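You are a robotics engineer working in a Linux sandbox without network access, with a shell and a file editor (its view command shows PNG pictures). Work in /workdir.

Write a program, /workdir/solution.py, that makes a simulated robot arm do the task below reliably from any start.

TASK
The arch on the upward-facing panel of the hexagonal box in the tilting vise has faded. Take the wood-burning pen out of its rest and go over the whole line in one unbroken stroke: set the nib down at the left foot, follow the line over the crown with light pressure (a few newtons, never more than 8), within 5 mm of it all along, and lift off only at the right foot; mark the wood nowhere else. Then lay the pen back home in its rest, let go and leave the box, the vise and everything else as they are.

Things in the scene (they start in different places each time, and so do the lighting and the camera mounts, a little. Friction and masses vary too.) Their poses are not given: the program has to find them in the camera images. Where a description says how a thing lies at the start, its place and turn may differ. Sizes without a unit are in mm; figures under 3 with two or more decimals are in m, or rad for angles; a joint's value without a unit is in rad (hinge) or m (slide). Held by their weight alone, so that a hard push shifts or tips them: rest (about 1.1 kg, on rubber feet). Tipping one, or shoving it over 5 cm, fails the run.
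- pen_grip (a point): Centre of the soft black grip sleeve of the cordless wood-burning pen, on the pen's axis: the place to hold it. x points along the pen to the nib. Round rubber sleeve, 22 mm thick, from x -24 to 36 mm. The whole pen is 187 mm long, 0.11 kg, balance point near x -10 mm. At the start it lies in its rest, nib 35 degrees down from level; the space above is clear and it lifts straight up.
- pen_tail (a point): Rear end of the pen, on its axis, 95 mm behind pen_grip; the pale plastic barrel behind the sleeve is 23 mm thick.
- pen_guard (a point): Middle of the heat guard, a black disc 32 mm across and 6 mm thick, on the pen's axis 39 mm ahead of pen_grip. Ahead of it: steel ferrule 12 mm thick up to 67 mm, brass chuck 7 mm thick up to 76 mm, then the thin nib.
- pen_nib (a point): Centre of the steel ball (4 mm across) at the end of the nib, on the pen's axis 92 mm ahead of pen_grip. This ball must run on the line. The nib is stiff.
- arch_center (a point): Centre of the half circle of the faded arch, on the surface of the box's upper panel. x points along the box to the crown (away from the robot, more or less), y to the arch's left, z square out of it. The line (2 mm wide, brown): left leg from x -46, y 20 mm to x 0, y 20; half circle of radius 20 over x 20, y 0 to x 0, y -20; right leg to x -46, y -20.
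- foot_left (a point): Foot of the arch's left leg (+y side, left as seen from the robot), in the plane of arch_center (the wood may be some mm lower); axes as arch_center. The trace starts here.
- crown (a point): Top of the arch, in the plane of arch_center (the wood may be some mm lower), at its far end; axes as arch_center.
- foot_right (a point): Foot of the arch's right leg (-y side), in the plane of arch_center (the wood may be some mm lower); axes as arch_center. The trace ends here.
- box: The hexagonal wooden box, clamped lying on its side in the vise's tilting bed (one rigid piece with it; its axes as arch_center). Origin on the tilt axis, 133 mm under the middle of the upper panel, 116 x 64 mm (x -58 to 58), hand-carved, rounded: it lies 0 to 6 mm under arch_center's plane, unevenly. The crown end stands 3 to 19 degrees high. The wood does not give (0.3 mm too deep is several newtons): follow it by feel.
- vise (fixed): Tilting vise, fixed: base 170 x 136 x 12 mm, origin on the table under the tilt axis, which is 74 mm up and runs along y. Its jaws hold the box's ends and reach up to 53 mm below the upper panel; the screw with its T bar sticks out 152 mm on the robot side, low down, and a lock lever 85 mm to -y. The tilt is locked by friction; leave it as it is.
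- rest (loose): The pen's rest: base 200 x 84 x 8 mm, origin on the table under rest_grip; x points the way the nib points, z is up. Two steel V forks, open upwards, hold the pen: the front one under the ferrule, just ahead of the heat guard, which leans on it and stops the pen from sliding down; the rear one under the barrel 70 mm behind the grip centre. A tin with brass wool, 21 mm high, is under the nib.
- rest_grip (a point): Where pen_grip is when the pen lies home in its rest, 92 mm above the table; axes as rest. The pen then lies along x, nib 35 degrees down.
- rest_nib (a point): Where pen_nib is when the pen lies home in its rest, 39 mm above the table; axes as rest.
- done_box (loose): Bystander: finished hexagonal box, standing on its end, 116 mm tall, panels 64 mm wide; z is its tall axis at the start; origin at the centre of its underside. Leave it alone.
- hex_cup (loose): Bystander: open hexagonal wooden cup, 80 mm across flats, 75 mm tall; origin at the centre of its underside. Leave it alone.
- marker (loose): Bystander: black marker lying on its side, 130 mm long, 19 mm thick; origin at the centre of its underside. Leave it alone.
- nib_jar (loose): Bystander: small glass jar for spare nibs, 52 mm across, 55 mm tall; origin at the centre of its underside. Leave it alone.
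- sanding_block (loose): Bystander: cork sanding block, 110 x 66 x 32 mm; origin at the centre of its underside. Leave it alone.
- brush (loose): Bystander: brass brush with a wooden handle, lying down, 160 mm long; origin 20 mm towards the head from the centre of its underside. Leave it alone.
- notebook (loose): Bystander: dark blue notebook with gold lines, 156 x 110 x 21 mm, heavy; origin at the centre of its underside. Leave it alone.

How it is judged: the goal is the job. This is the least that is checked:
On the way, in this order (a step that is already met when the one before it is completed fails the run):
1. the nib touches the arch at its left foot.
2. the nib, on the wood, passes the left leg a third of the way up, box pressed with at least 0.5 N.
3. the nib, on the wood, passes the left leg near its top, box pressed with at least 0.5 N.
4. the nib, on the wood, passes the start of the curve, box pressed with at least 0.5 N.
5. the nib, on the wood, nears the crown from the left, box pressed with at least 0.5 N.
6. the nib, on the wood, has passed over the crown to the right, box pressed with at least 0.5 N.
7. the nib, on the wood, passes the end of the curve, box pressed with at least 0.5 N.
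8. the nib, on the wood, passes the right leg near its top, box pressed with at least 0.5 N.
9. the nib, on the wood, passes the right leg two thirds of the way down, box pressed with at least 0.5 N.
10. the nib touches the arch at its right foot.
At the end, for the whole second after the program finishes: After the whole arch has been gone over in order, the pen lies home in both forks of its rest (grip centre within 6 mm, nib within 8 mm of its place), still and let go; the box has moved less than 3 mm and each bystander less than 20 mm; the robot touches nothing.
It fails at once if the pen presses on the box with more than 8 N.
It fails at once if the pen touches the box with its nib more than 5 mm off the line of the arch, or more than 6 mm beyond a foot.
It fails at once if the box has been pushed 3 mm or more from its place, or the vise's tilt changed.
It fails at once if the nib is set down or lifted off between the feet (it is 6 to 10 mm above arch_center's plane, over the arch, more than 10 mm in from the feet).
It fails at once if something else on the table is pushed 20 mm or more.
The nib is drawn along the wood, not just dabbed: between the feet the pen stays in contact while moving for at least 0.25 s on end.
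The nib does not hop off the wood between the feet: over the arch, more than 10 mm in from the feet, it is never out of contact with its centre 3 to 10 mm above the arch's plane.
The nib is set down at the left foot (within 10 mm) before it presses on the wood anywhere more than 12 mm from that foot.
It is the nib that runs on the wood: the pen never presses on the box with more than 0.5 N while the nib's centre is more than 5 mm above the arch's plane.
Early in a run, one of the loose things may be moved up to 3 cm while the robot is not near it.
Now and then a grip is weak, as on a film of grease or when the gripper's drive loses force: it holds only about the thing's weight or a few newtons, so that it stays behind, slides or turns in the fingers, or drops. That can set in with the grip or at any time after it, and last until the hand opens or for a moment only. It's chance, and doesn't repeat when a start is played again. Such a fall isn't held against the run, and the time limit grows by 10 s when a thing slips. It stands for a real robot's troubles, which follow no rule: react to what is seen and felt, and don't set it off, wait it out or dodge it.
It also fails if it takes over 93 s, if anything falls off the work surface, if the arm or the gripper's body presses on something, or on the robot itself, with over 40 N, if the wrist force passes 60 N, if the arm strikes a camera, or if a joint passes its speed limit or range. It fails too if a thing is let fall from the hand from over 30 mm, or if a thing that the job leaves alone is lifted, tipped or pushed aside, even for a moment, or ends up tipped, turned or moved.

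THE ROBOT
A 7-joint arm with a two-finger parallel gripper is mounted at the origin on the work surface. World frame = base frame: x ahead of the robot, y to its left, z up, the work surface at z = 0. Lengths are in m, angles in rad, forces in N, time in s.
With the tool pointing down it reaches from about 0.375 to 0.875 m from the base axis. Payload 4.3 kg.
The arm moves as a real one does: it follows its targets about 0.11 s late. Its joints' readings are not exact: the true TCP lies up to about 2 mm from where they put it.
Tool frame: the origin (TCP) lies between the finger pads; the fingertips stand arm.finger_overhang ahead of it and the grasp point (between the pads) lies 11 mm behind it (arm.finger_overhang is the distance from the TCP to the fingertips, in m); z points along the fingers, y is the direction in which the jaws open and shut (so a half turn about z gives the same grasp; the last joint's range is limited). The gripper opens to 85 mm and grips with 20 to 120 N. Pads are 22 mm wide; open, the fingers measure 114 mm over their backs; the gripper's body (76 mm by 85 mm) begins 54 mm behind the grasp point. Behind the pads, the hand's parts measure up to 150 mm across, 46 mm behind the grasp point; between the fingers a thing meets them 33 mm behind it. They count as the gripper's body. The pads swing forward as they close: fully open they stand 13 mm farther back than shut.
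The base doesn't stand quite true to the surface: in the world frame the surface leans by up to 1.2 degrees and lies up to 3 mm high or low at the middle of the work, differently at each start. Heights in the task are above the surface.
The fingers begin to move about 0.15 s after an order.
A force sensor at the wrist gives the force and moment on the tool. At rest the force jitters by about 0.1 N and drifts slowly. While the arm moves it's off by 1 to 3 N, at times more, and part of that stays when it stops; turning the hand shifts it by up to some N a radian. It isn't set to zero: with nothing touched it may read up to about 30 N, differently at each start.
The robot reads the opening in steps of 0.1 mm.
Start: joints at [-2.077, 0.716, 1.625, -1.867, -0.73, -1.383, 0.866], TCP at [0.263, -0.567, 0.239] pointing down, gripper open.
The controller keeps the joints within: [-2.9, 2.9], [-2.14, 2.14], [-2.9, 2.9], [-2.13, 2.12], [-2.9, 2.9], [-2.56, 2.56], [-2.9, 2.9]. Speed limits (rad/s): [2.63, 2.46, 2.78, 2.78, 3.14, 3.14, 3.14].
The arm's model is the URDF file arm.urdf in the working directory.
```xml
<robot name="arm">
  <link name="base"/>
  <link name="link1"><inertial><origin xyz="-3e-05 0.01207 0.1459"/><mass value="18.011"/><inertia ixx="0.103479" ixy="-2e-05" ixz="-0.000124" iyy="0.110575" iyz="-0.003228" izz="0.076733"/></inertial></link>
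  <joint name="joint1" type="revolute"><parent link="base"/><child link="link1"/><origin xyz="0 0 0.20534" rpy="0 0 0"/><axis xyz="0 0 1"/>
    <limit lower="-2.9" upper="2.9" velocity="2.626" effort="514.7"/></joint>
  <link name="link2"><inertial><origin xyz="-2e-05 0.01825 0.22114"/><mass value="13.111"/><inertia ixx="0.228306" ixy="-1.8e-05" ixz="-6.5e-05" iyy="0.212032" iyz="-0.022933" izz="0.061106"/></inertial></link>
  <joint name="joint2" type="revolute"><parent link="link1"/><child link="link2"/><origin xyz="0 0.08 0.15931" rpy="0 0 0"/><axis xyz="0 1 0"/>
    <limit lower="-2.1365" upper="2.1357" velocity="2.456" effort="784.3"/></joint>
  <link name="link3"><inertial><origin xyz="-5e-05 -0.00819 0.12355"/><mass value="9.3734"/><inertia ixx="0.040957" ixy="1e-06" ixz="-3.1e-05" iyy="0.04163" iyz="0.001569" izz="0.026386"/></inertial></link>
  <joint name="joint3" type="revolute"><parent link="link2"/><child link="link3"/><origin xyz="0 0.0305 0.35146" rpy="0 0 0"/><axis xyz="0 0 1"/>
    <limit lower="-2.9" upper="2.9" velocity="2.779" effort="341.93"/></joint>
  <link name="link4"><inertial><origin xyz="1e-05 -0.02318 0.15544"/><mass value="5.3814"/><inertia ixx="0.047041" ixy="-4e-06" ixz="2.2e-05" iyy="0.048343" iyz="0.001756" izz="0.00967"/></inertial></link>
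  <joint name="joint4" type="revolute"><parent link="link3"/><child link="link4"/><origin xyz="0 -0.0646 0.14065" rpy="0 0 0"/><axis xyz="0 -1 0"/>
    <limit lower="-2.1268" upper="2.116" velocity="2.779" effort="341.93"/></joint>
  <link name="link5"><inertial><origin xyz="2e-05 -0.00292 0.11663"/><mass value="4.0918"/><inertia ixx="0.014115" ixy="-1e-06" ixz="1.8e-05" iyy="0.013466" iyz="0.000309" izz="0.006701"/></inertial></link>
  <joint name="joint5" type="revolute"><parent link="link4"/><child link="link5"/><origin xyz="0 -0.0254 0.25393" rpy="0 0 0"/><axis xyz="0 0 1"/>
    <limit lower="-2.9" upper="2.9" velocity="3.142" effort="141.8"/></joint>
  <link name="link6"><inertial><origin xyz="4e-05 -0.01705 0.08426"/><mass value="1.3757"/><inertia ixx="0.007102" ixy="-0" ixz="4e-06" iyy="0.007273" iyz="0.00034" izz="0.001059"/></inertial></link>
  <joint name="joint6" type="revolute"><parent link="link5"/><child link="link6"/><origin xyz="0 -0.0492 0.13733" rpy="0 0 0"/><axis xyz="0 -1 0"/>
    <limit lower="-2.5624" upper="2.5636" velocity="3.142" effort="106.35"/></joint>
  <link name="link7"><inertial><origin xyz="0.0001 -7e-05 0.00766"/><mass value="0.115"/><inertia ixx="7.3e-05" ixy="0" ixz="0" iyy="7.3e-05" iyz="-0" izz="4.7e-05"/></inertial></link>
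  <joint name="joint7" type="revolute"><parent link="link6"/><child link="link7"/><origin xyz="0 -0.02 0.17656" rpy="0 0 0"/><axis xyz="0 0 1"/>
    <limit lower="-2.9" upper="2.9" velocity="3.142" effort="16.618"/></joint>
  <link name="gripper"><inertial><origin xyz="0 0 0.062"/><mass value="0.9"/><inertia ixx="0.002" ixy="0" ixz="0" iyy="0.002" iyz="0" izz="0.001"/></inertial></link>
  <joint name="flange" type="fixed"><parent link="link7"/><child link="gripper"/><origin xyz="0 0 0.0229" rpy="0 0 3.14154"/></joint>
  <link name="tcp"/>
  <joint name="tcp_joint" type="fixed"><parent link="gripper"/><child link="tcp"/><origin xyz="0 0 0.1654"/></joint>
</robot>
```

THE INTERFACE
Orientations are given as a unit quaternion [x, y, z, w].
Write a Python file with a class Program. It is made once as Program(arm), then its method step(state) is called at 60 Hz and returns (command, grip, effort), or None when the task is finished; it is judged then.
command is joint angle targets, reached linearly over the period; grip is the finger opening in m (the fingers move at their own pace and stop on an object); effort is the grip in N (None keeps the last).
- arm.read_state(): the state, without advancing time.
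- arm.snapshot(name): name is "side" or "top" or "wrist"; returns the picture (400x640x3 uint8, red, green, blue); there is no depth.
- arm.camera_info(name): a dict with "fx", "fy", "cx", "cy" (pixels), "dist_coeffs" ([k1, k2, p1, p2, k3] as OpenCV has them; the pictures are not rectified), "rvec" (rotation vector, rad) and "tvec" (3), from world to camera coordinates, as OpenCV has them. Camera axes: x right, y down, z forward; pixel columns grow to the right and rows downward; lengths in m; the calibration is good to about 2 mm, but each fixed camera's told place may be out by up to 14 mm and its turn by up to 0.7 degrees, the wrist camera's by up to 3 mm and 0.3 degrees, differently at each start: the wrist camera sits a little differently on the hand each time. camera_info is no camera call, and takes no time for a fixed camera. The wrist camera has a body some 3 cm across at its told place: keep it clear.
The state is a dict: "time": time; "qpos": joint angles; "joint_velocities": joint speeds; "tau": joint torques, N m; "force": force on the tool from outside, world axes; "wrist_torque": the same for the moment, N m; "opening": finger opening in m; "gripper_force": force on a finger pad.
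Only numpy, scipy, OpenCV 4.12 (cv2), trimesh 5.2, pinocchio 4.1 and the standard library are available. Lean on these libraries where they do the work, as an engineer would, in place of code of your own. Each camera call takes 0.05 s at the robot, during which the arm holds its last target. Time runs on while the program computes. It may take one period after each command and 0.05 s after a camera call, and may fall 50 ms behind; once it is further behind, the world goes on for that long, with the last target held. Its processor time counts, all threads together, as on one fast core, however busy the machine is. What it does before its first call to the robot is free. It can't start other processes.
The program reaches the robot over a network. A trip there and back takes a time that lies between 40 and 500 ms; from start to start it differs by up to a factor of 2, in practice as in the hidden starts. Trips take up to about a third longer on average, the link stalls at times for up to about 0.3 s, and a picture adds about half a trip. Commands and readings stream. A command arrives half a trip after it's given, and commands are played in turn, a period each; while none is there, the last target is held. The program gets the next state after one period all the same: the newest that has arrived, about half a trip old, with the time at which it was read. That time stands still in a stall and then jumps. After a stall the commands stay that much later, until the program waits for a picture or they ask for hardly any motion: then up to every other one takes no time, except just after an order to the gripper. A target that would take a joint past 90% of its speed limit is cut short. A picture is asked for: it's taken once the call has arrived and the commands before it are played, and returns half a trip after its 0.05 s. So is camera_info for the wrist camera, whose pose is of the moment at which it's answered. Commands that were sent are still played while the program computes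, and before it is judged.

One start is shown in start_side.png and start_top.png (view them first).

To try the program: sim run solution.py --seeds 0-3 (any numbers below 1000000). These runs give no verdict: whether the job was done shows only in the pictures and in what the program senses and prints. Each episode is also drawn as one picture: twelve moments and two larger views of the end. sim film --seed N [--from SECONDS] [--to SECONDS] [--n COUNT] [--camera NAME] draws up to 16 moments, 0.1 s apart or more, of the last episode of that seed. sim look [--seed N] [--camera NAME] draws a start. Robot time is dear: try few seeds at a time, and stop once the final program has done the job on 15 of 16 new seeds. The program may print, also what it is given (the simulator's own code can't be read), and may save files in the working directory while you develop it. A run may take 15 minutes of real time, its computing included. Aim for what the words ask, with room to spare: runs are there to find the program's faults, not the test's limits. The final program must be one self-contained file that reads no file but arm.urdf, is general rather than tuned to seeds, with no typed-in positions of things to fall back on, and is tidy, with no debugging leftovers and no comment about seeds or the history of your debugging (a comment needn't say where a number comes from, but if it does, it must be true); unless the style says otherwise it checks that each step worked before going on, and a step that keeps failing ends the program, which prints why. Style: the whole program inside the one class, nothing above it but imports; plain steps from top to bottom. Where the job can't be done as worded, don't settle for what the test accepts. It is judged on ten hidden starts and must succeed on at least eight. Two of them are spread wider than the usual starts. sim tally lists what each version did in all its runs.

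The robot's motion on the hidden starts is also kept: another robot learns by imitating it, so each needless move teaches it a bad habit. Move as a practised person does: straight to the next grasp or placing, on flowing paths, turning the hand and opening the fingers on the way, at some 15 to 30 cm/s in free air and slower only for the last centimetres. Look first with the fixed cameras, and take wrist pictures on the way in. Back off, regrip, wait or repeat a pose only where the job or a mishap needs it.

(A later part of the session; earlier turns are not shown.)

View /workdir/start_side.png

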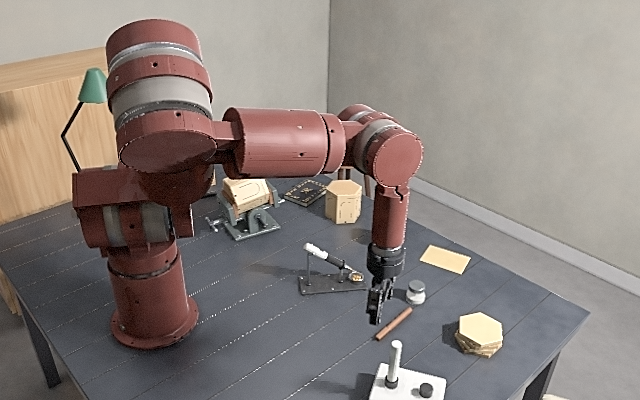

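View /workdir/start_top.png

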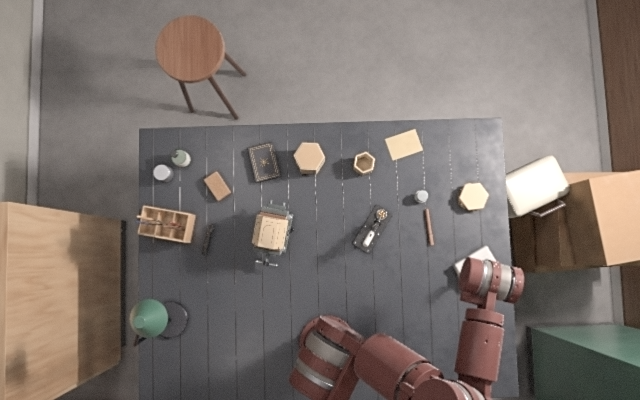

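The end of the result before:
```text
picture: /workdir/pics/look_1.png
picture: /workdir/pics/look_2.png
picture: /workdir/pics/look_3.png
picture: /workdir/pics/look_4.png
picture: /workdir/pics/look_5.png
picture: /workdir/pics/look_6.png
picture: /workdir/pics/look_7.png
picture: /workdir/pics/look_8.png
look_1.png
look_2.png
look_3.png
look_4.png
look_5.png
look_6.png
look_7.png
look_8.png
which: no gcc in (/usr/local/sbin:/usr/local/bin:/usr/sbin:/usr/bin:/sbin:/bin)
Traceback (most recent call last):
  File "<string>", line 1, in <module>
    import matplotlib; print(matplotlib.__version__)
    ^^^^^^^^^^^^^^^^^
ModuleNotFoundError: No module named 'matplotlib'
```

```bash
cd /workdir; python -c "
import cv2,numpy as np
ims=[cv2.imread(f'pics/look_{i}.png') for i in range(1,9)]
print([i.shape for i in ims])
cv2.imwrite('m.png',np.vstack([np.hstack(ims[i:i+2]) for i in (0,2,4)]))
import pinocchio, scipy; print(scipy.__version__)
"
```

View /workdir/m.png

View /workdir/pics/look_7.png

View /workdir/pics/look_8.png

```text
[(400, 640, 3), (400, 640, 3), (400, 640, 3), (400, 640, 3), (400, 640, 3), (400, 640, 3), (400, 640, 3), (400, 640, 3)]
1.16.1
```

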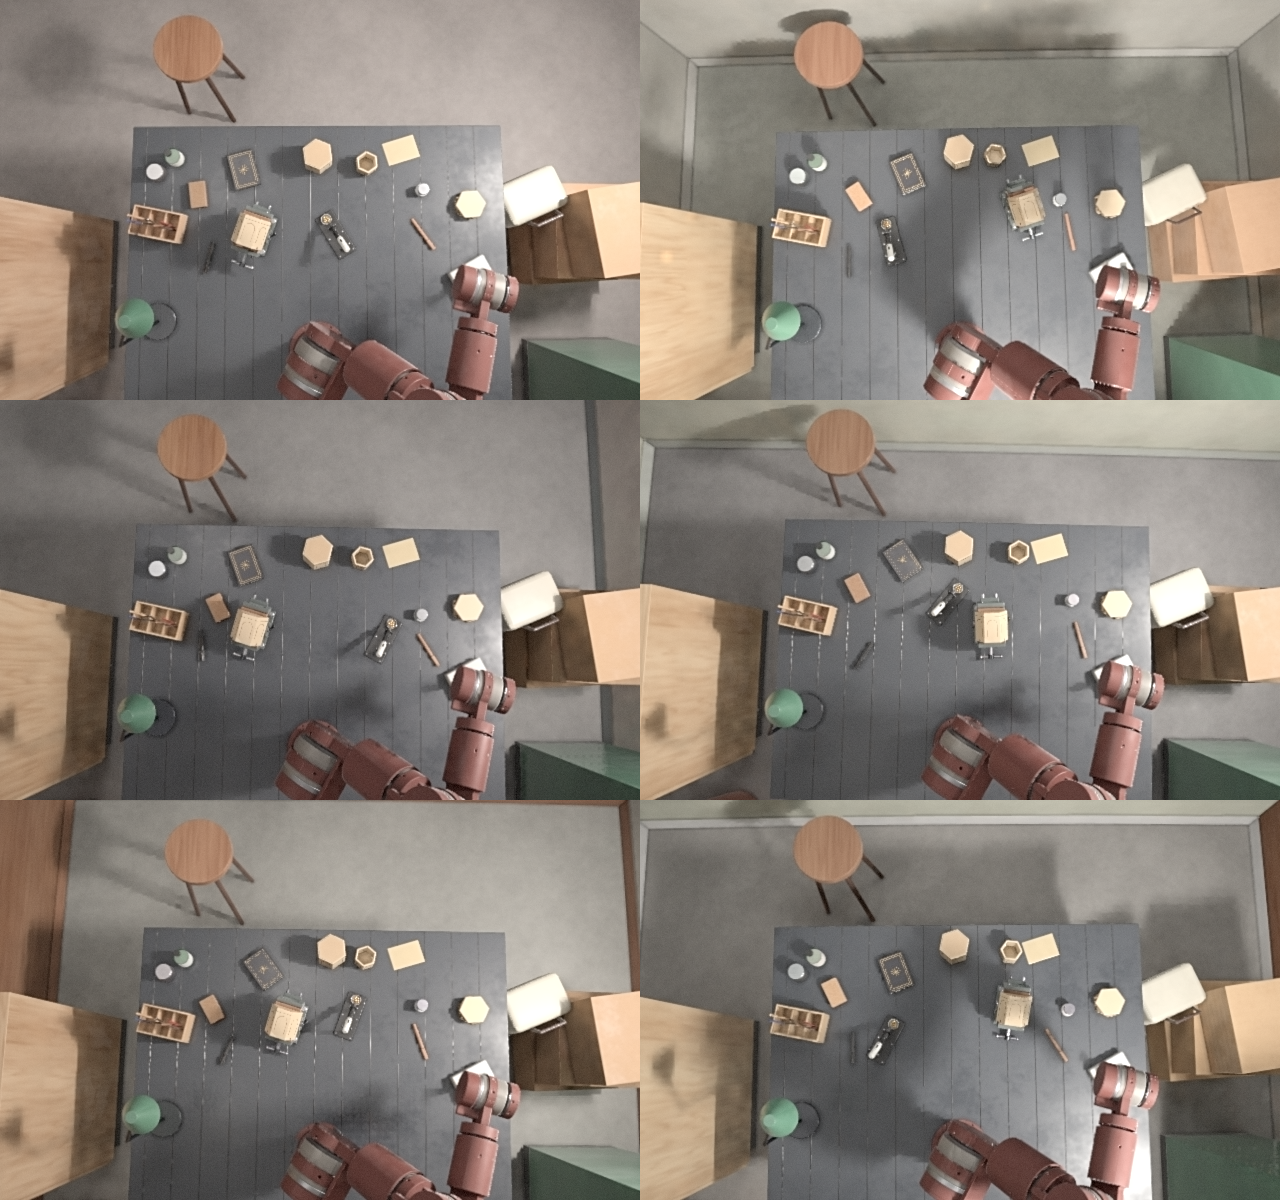

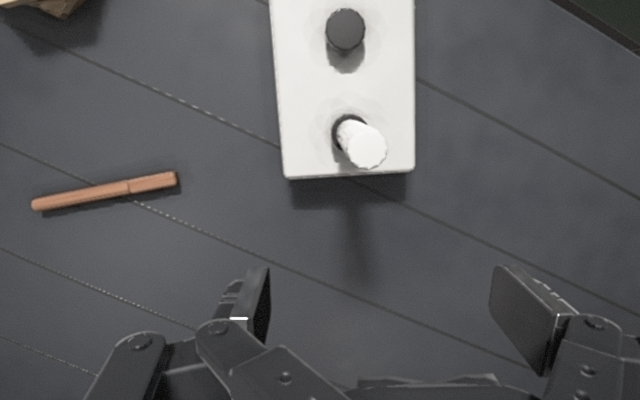

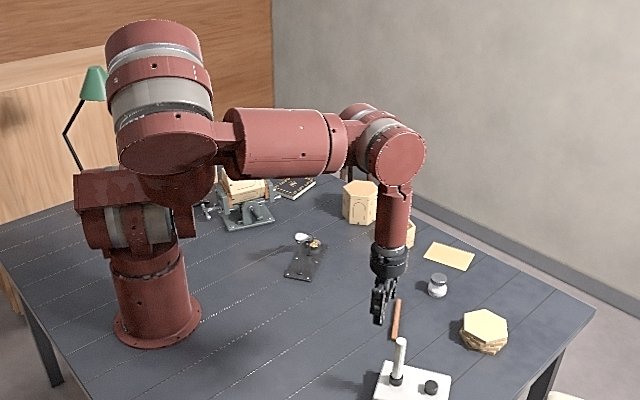

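```bash
cd /workdir; mkdir -p d; cat > probe.py <<'E'
import numpy as np, cv2, pickle, time, pinocchio as pin
class Program:
    def __init__(s, arm):
        s.arm=arm
    def step(s, st):
        a=s.arm
        m=pin.buildModelFromUrdf('arm.urdf'); d=m.createData()
        out={'state':st}
        for n in ('top','side','wrist'):
            t0=a.read_state()['time']
            out[n]=(a.snapshot(n),a.camera_info(n))
            print(n,t0,a.read_state()['time'],out[n][1])
        pin.framesForwardKinematics(m,d,np.array(st['qpos'])); T=d.oMf[m.getFrameId('tcp')].homogeneous
        i=out['wrist'][1]; C=np.eye(4); C[:3,:3]=cv2.Rodrigues(np.array(i['rvec']))[0]; C[:3,3]=i['tvec']
        np.set_printoptions(precision=4,suppress=True)
        print(T); print(np.linalg.inv(C@T)); print(st, a.finger_overhang, [x for x in dir(a) if x[0]!='_'])
        pickle.dump(out,open('d/probe_%d.pkl'%(time.time()*1000),'wb'))
        return None
E
time sim run probe.py --seeds 0-1; ls d
```

```text
seed 0: ran (1.86 s)
  peaks (forces smoothed over 0.04 s; joint_speed as a share of its limit): {'wrist_N': 0.03, 'joint_speed': 0.0}
  printed:
    top 0.0 0.125 {'fx': 491.6377615510602, 'fy': 491.6377615510602, 'cx': 319.5035933964329, 'cy': 206.38841689060231, 'dist_coeffs': array([-0.03584603,  0.        ,  0.        ,  0.        ,  0.        ]), 'rvec': array([ 2.14632675, -2.17581245,  0.10486194]), 'tvec': array([-6.95931927e-04,  5.98515208e-01,  2.02933349e+00])}
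    side 0.125 0.2833 {'fx': 539.2520288220286, 'fy': 539.2520288220286, 'cx': 318.110188964555, 'cy': 202.4284204456652, 'dist_coeffs': array([-0.04726772,  0.        ,  0.        ,  0.        ,  0.        ]), 'rvec': array([ 1.98374503, -0.77696371,  0.43753425]), 'tvec': array([-0.43171326,  0.31321001,  1.47172231])}
    wrist 0.2833 0.525 {'fx': 372.7846544631086, 'fy': 372.7846544631086, 'cx': 319.8410579412002, 'cy': 202.43402567559818, 'dist_coeffs': array([-0.05674565,  0.        ,  0.        ,  0.        ,  0.        ]), 'rvec': array([-0.65838352,  2.98345218,  0.41002881]), 'tvec': array([0.02238656, 0.56689796, 0.54774667])}
    [[ 0.4212 -0.907  -0.      0.2631]
     [-0.907  -0.4212  0.0008 -0.5667]
     [-0.0007 -0.0003 -1.      0.2389]
     [ 0.      0.      0.      1.    ]]
    [[-0.0004 -0.9631 -0.2691  0.0688]
     [ 1.     -0.0005  0.0004 -0.0223]
     [-0.0005 -0.2691  0.9631 -0.1356]
     [ 0.      0.      0.      1.    ]]
    {'time': 0.0, 'qpos': array([-2.0774,  0.7162,  1.6243, -1.8671, -0.7299, -1.3833,  0.8659]), 'joint_velocities': array([-0.0025, -0.0008, -0.0022, -0.0001,  0.0008,  0.0036,  0.0003]), 'tau': array([  -0.1704, -113.7571,   26.2092,   24.092 ,   -1.7092,    0.0091,
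              0.0037]), 'force': array([ 2.1809,  4.176 , -6.9939]), 'wrist_torque': array([ 0.1283, -0.0101,  0.0312]), 'gripper_force': 0.0, 'opening': 0.08544500000000001} 0.008 ['Unreachable', 'camera_info', 'finger_overhang', 'read_state', 'snapshot']
seed 1: ran (1.73 s)
  peaks (forces smoothed over 0.04 s; joint_speed as a share of its limit): {'wrist_N': 0.02, 'joint_speed': 0.0}
  printed:
    top 0.0 0.1 {'fx': 491.6377615510602, 'fy': 491.6377615510602, 'cx': 319.5035933964329, 'cy': 206.38841689060231, 'dist_coeffs': array([-0.03584603,  0.        ,  0.        ,  0.        ,  0.        ]), 'rvec': array([ 2.14574331, -2.18992852,  0.09708296]), 'tvec': array([0.03571589, 0.58481839, 2.04996175])}
    side 0.1 0.225 {'fx': 539.2520288220286, 'fy': 539.2520288220286, 'cx': 318.110188964555, 'cy': 202.4284204456652, 'dist_coeffs': array([-0.04726772,  0.        ,  0.        ,  0.        ,  0.        ]), 'rvec': array([ 1.99354534, -0.8262234 ,  0.41102166]), 'tvec': array([-0.42006851,  0.3365854 ,  1.47536574])}
    wrist 0.225 0.4083 {'fx': 372.7846544631086, 'fy': 372.7846544631086, 'cx': 319.8410579412002, 'cy': 202.43402567559818, 'dist_coeffs': array([-0.05674565,  0.        ,  0.        ,  0.        ,  0.        ]), 'rvec': array([-0.65855879,  2.98381601,  0.41100496]), 'tvec': array([0.02261748, 0.56673379, 0.54770068])}
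    [[ 0.4212 -0.907  -0.      0.2631]
     [-0.907  -0.4212  0.0008 -0.5667]
     [-0.0007 -0.0003 -1.      0.2389]
     [ 0.      0.      0.      1.    ]]
    [[-0.0004 -0.963  -0.2696  0.0688]
     [ 1.     -0.0003 -0.0002 -0.0223]
     [ 0.0001 -0.2696  0.963  -0.1353]
     [ 0.      0.      0.      1.    ]]
    {'time': 0.0, 'qpos': array([-2.0774,  0.7162,  1.6243, -1.8671, -0.7299, -1.3833,  0.8659]), 'joint_velocities': array([-0.0021, -0.0002,  0.003 ,  0.0026,  0.0017,  0.0011,  0.0011]), 'tau': array([  1.8558, -88.0947,  26.8757,  29.3151,  -1.6518,   0.0565,
             0.0036]), 'force': array([ 0.6176, -3.9923, -1.8038]), 'wrist_torque': array([ 0.0144, -0.0103,  0.0038]), 'gripper_force': 0.0, 'opening': 0.08544500000000001} 0.008 ['Unreachable', 'camera_info', 'finger_overhang', 'read_state', 'snapshot']
2 run
probe_1799188583293.pkl
probe_1799188583392.pkl

real	0m5.926s
user	0m0.034s
sys	0m0.009s
```

```bash
cd /workdir; mkdir -p looks; for s in $(seq 0 47); do f=$(sim look --seed $s --camera top | sed 's/picture: //'); cp $f looks/top_$s.png; done; python -c "
import cv2,numpy as np
ims=[cv2.imread(f'looks/top_{i}.png')[130:300,190:450] for i in range(48)]
cv2.imwrite('m.png',np.vstack([np.hstack(ims[i:i+6]) for i in range(0,48,6)]))
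cv2.imwrite('m2.png',np.vstack([np.hstack([cv2.resize(x,None,fx=3.5,fy=3.5,interpolation=cv2.INTER_CUBIC) for x in ims[i:i+2]]) for i in (0,2)]))
"
```

View /workdir/m.png

View /workdir/m2.png

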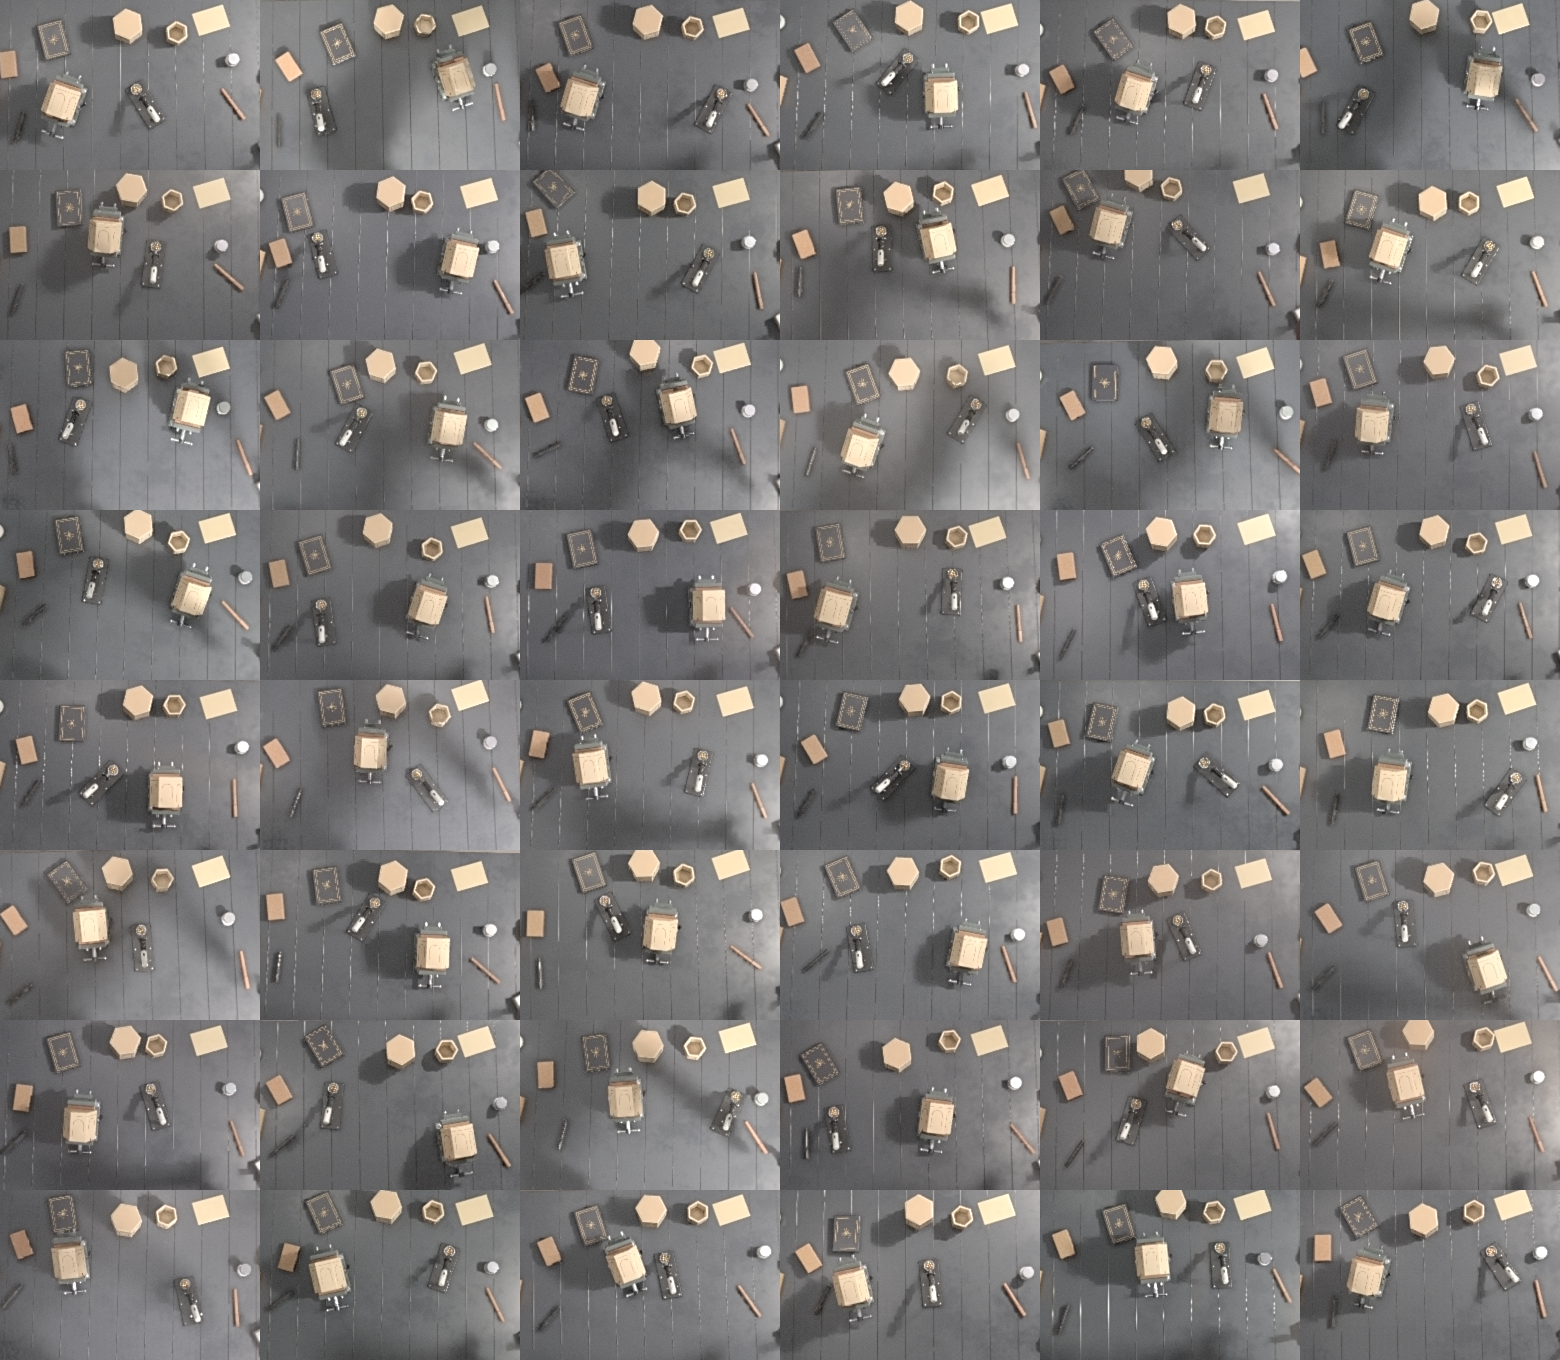

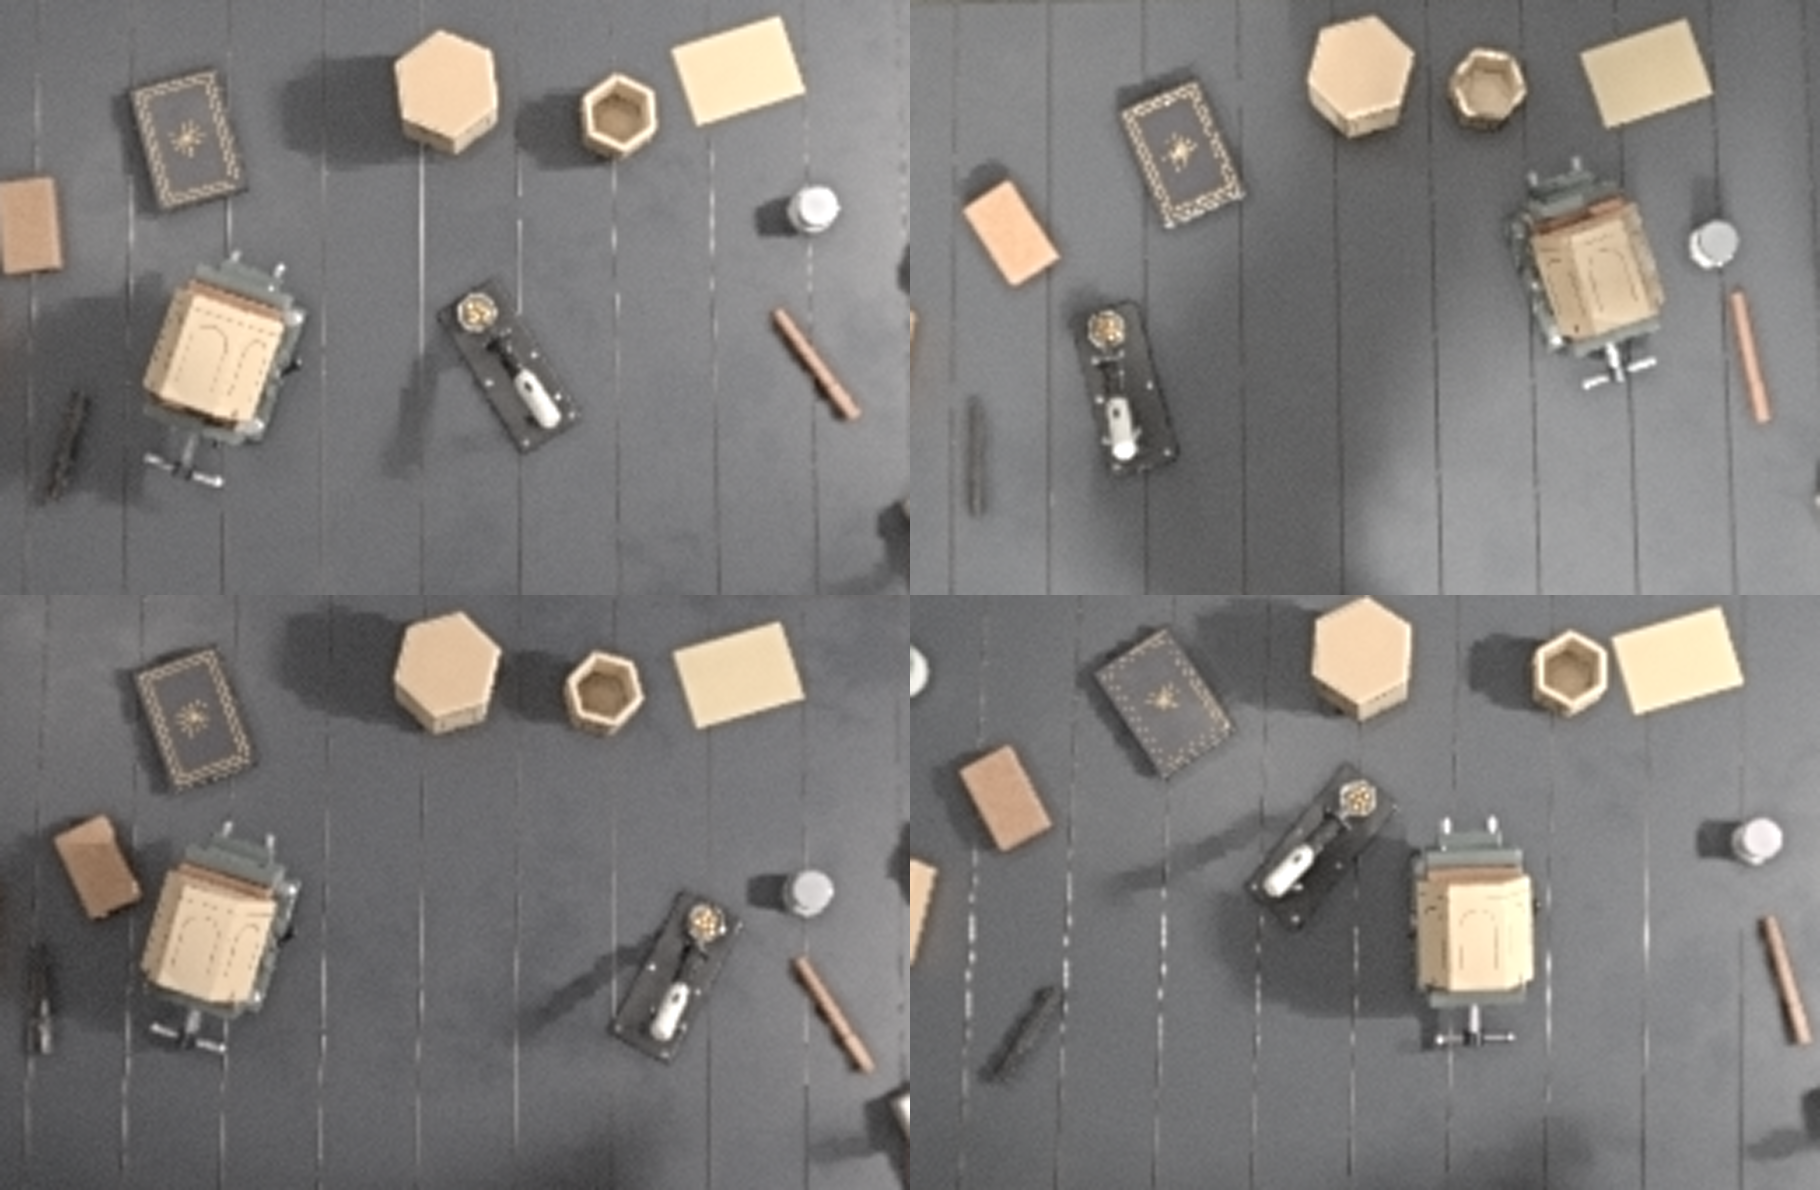

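```bash
cd /workdir; cat > coarse.py <<'E'
import numpy as np, cv2, pickle, glob, time
from scipy import ndimage
from scipy.spatial.transform import Rotation as Rot
class C:
    PEN_DIP=np.radians(35)
    @staticmethod
    def pose(rotation, position):
        T=np.eye(4); T[:3,:3]=rotation; T[:3,3]=position; return T
    @staticmethod
    def apply(T,p): return np.asarray(p)@T[:3,:3].T+T[:3,3]
    @staticmethod
    def turn(yaw,dip=0.): return Rot.from_euler('ZY',[yaw,dip]).as_matrix()
    def project(self,view,points):
        T,k=view['pose'],view['info']
        p=(points-T[:3,3])@T[:3,:3]
        xy=p[...,:2]/np.maximum(p[...,2:],1e-3)
        xy=xy*(1+k['dist_coeffs'][0]*np.minimum((xy**2).sum(-1,keepdims=True),2))
        return xy*[k['fx'],k['fy']]+[k['cx'],k['cy']]
    def unproject(self,view,px,z):
        T,k=view['pose'],view['info']
        K=np.array([[k['fx'],0,k['cx']],[0,k['fy'],k['cy']],[0,0,1]])
        xy=cv2.undistortPoints(np.asarray(px,float).reshape(-1,1,2),K,np.asarray(k['dist_coeffs']))[:,0]
        r=np.c_[xy,np.ones(len(xy))]@T[:3,:3].T
        return T[:3,3]+r*(z-T[2,3])/r[:,2:]
    @staticmethod
    def sample(img,px): return ndimage.map_coordinates(img,[px[...,1],px[...,0]],order=1,mode='nearest')
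    @staticmethod
    def grid(*axes): return np.stack(np.meshgrid(*axes,indexing='ij'),-1).reshape(-1,len(axes))
    def peaks(self,view,score,z,count):
        r,c=np.nonzero((score==cv2.dilate(score,np.ones((7,7))))&(score>0.15*score.max()))
        p=self.unproject(view,np.c_[c,r],z)
        d=np.hypot(p[:,0],p[:,1]); ok=(d>.3)&(d<.95)&(p[:,0]>.2)
        return p[ok][np.argsort(-score[r,c][ok])[:count]]
    def probe(self,view,img,places,pts):
        c,s=np.cos(places[:,2:]),np.sin(places[:,2:])
        w=np.stack(np.broadcast_arrays(places[:,:1]+c*pts[:,0]-s*pts[:,1],places[:,1:2]+s*pts[:,0]+c*pts[:,1],pts[:,2]),-1)
        return self.sample(img,self.project(view,w))
    def spot_rest(self,view):
        im=view['image'].astype(np.float32)
        pale=np.log(im.min(2)+10); warm=(im[...,0]-im[...,2])/(im[...,0]+20)
        blob=cv2.GaussianBlur(pale,(0,0),2)-cv2.GaussianBlur(pale,(0,0),6)
        seeds=self.peaks(view,blob,.126,25)
        off=self.grid([-.006,0,.006],[-.006,0,.006],np.radians(np.arange(-180,180,5)))
        places=((seeds*[1,1,0])[:,None]+off).reshape(-1,3)
        R=self.turn(0,self.PEN_DIP)
        pen=lambda xs,ys:(self.grid(xs,ys,[0])+[.06,0,0])@R.T+[0,0,.126]
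        barrel=self.probe(view,pale,places,pen([-.085,-.07,-.06,-.035],[-.004,.004])).mean(1)
        beside=self.probe(view,pale,places,pen([-.085,-.055,-.035],[-.021,.021])).mean(1)
        sleeve=self.probe(view,pale,places,pen([-.008,.01,.028],[0])).mean(1)
        wool=self.probe(view,warm,places,self.grid([.116,.124,.132],[-.008,0,.008],[.021])).mean(1)
        around=np.abs(self.probe(view,warm,places,np.r_[self.grid([.06,.124],[-.036,.036],[.008]),pen([-.07,0],[0])])).mean(1)
        score=np.clip(barrel-beside,0,1)*np.clip(barrel-sleeve,0,1)*np.clip(wool-around,0,.2)*5
        x,y,yaw=places[score.argmax()]
        far=np.hypot(places[:,0]-x,places[:,1]-y)>.05
        return self.pose(self.turn(yaw),[x+.049*np.cos(yaw),y+.049*np.sin(yaw),0]),score.max(),score[far].max()
    def spot_box(self,view):
        im=cv2.GaussianBlur(view['image'].astype(np.float32),(0,0),.8)
        warm=(im[...,0]-im[...,2])/(im[...,0]+20)
        wood=np.clip((warm-.06)/.08,0,1)
        green=(im[...,1]-im[...,0]*.7-im[...,2]*.3)/(im[...,1]+20)
        seeds=self.peaks(view,cv2.GaussianBlur(wood,(0,0),9),.18,8)
        s=np.linspace(-.016,.016,5)
        off=self.grid(s,s,np.radians(np.arange(-60,61,4)))
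        places=((seeds*[1,1,0])[:,None]+off).reshape(-1,3)
        a=np.linspace(-.054,.054,5)
        inside=self.probe(view,wood,places,self.grid(a,a,[.18])).mean(1)
        outside=self.probe(view,wood,places,np.r_[self.grid([-.076,.076],a,[.17]),self.grid(a,[-.071,.071],[.16])]).mean(1)
        jaws=self.probe(view,green,places,self.grid([-.074,.08,.088],a*.7,[.15])).mean(1)
        table=np.median(self.probe(view,green,places,self.grid(a*2,[-.11,.11],[0])),1)
        score=inside-outside+np.clip((jaws-table)*10,-.5,.3)
        x,y,yaw=places[score.argmax()]
        far=np.hypot(places[:,0]-x,places[:,1]-y)>.07
        return self.pose(self.turn(yaw),[x,y,.2]),score.max(),score[far].max()
if __name__=='__main__':
    info=pickle.load(open(sorted(glob.glob('d/probe*'))[0],'rb'))['top'][1]
    c=C(); T=np.linalg.inv(c.pose(cv2.Rodrigues(info['rvec'])[0],info['tvec'])); out=[]
    for i in range(48):
        b=cv2.imread(f'looks/top_{i}.png'); v=dict(image=b[...,::-1],pose=T,info=info)
        t=time.process_time(); r=c.spot_rest(v); x=c.spot_box(v)
        print(i,np.round([*r[0][:2,3],r[1],r[2],*x[0][:2,3],x[1],x[2],time.process_time()-t],2))
        b=b.copy()
        for P in (r[0],x[0]):
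            p=c.project(v,c.apply(P,[[-.06,0,0],[.06,0,0]])).round().astype(int); cv2.arrowedLine(b,p[0],p[1],(0,0,255))
        out.append(b[130:300,190:450])
    cv2.imwrite('m.png',np.vstack([np.hstack(out[i:i+6]) for i in range(0,48,6)]))
E
python coarse.py
```

View /workdir/m.png

```text
0 [ 0.4  -0.73  0.65  0.56  0.78  0.03  0.81  0.76  0.27]
1 [ 0.32 -0.63  0.53  0.43  0.57 -0.23  0.81  0.79  0.23]
2 [ 0.44 -0.24  0.84  0.74  0.8   0.03  0.8   0.7   0.24]
3 [ 0.26 -0.55  0.72  0.67  0.5  -0.09  0.8   0.8   0.23]
4 [ 0.23 -0.53  0.85  0.57  0.52  0.63  0.78  0.77  0.23]
5 [ 0.44  0.34  0.87  0.59  0.56 -0.19  0.83  0.76  0.24]
6 [ 0.51 -0.07  0.47  0.43  0.55 -0.56  0.75  0.75  0.23]
7 [ 0.38 -0.76  0.54  0.54  0.53  0.62  0.8   0.75  0.22]
8 [ 0.23 -0.51  0.93  0.86  0.77  0.01  0.77  0.71  0.26]
9 [ 0.58  0.14  0.68  0.65  0.58 -0.56  0.73  0.73  0.24]
10 [ 0.25 -0.5   0.54  0.48  0.57 -0.56  0.73  0.71  0.26]
11 [ 0.4  -0.75  0.68  0.64  0.75  0.01  0.78  0.72  0.25]
12 [0.57 0.26 0.8  0.73 0.74 0.05 0.8  0.74 0.24]
13 [0.53 0.18 0.68 0.24 0.78 0.06 0.83 0.75 0.27]
14 [0.57 0.18 0.59 0.44 0.83 0.04 0.74 0.73 0.25]
15 [ 0.57 -0.22  0.47  0.21  0.74  0.04  0.81  0.74  0.27]
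16 [0.49 0.09 0.6  0.51 0.79 0.05 0.75 0.73 0.25]
17 [ 0.24 -0.54  0.46  0.33  0.79 -0.02  0.8   0.73  0.25]
18 [ 0.61  0.17  0.64  0.53  0.82 -0.02  0.8   0.78  0.22]
19 [ 0.36 -0.72  0.65  0.64  0.8   0.07  0.8   0.71  0.24]
20 [0.48 0.24 0.61 0.42 0.78 0.04 0.79 0.77 0.28]
21 [ 0.24 -0.52  0.84  0.55  0.59  0.47  0.87  0.78  0.28]
22 [0.52 0.11 0.71 0.61 0.79 0.05 0.81 0.68 0.28]
23 [ 0.26 -0.53  0.83  0.57  0.79  0.    0.8   0.71  0.23]
24 [ 0.48  0.15  0.88  0.77  0.79 -0.02  0.8   0.7   0.22]
25 [ 0.28 -0.53  0.34  0.31  0.79  0.01  0.76  0.72  0.22]
26 [ 0.24 -0.53  0.45  0.37  0.8   0.03  0.8   0.78  0.22]
27 [0.5  0.1  0.86 0.58 0.8  0.   0.8  0.71 0.22]
28 [ 0.23 -0.54  0.63  0.51  0.74 -0.03  0.8   0.73  0.23]
29 [ 0.25 -0.57  0.89  0.7   0.76 -0.04  0.75  0.69  0.21]
30 [ 0.25 -0.54  0.62  0.57  0.78  0.07  0.74  0.68  0.21]
31 [0.63 0.12 0.9  0.72 0.77 0.01 0.79 0.75 0.23]
32 [ 0.28 -0.54  0.79  0.77  0.82  0.04  0.78  0.69  0.26]
33 [ 0.24 -0.54  0.93  0.53  0.79  0.04  0.79  0.68  0.24]
34 [ 0.54 -0.04  0.52  0.38  0.76  0.05  0.81  0.74  0.23]
35 [ 0.25 -0.54  0.34  0.3   0.76 -0.01  0.8   0.65  0.21]
36 [ 0.24 -0.51  0.49  0.38  0.8   0.04  0.72  0.7   0.25]
37 [ 0.55  0.27  0.83  0.59  0.75 -0.02  0.82  0.77  0.23]
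38 [ 0.24 -0.55  0.48  0.31  0.78  0.03  0.8   0.7   0.24]
39 [0.44 0.33 0.69 0.55 0.74 0.07 0.8  0.74 0.23]
40 [0.49 0.19 0.66 0.52 0.78 0.1  0.91 0.77 0.23]
41 [ 0.25 -0.54  0.3   0.25  0.6   0.47  0.63  0.62  0.24]
42 [ 0.31 -0.62  0.35  0.32  0.76  0.03  0.78  0.75  0.25]
43 [ 0.24 -0.53  0.75  0.71  0.82  0.03  0.78  0.73  0.25]
44 [ 0.26 -0.55  0.81  0.72  0.8   0.01  0.8   0.73  0.25]
45 [ 0.26 -0.55  0.64  0.62  0.79 -0.02  0.81  0.78  0.27]
46 [ 0.58 -0.19  0.54  0.52  0.84  0.01  0.79  0.71  0.25]
47 [ 0.27 -0.55  0.81  0.51  0.76  0.04  0.79  0.73  0.27]
```

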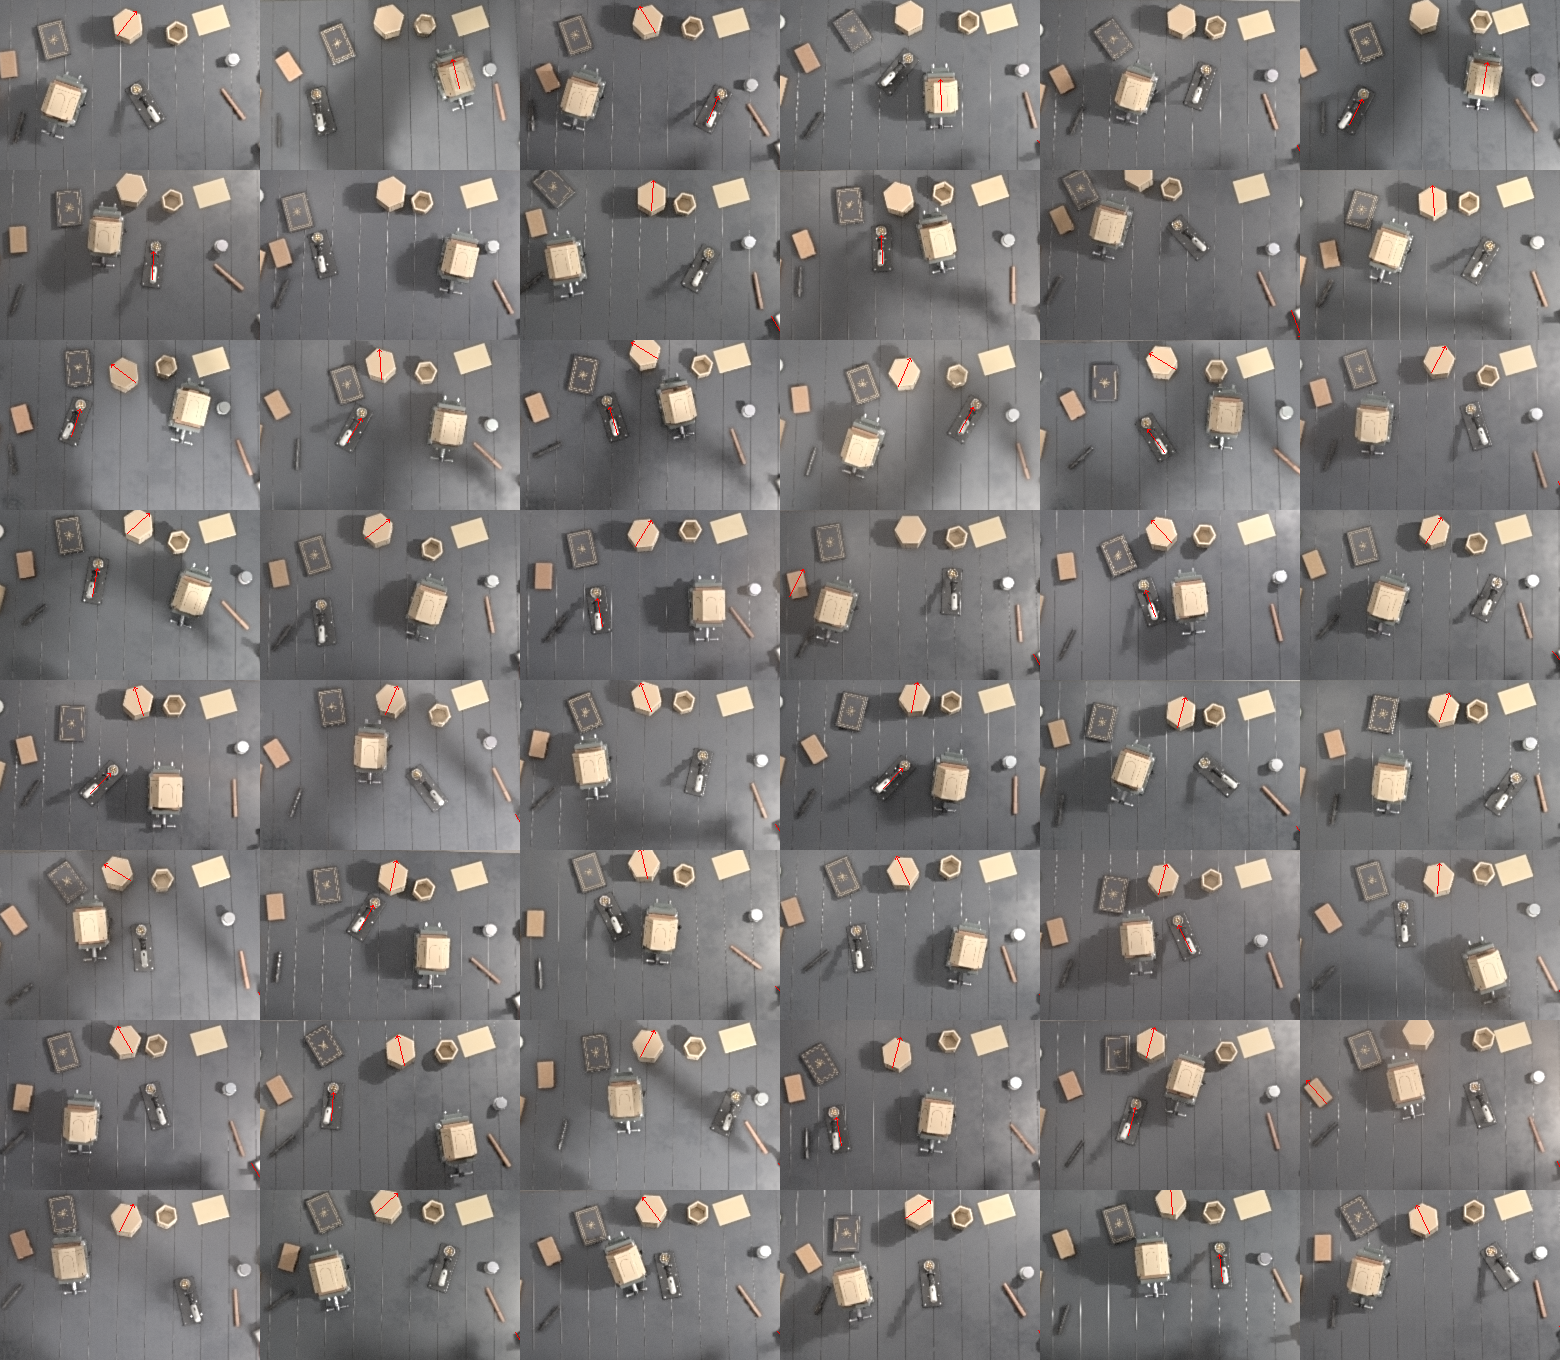

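```bash
cd /workdir; cat > t.py <<'E'
from coarse import *
info=pickle.load(open(sorted(glob.glob('d/probe*'))[0],'rb'))['top'][1]
c=C(); T=np.linalg.inv(c.pose(cv2.Rodrigues(info['rvec'])[0],info['tvec'])); print(T)
rows=[]
for i,px,yaw,z in [(3,(352,226),0,.18),(0,(253,231),-.33,.18),(1,(385,209),.25,.18),(2,(381,241),-.45,.06)]:
    b=cv2.imread(f'looks/top_{i}.png'); v=dict(image=b[...,::-1],pose=T,info=info)
    p=c.unproject(v,px,z)[0]; a=np.linspace(.18,-.18,360)
    g=c.project(v,c.apply(c.pose(c.turn(yaw),p),c.grid(a,a,[0]))).reshape(360,360,2).astype(np.float32)
    r=cv2.remap(b,g,None,cv2.INTER_CUBIC); im=r[...,::-1].astype(float)
    warm=(im[...,0]-im[...,2])/(im[...,0]+20); green=(im[...,1]-im[...,0]*.7-im[...,2]*.3)/(im[...,1]+20); yel=(im[...,1]-im[...,2])/(im[...,1]+20)
    f=lambda x:np.repeat(np.clip(x,0,255).astype(np.uint8)[...,None],3,2)
    row=np.hstack([r,f(warm*500+50),f(green*1500+128),f(yel*1000+50)])
    for k in range(0,360,20):
        for j in range(0,1440,20): row[k,j]=(0,0,255)
    rows.append(row)
cv2.imwrite('m.png',np.vstack(rows))
E
python t.py
```

View /workdir/m.png

```text
[[-0.0199594  -0.99507643  0.09707995  0.38364167]
 [-0.99976341  0.02070399  0.00666847  0.00992925]
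 [-0.00864558 -0.09692389 -0.99525425  2.09722479]
 [ 0.          0.          0.          1.        ]]
```

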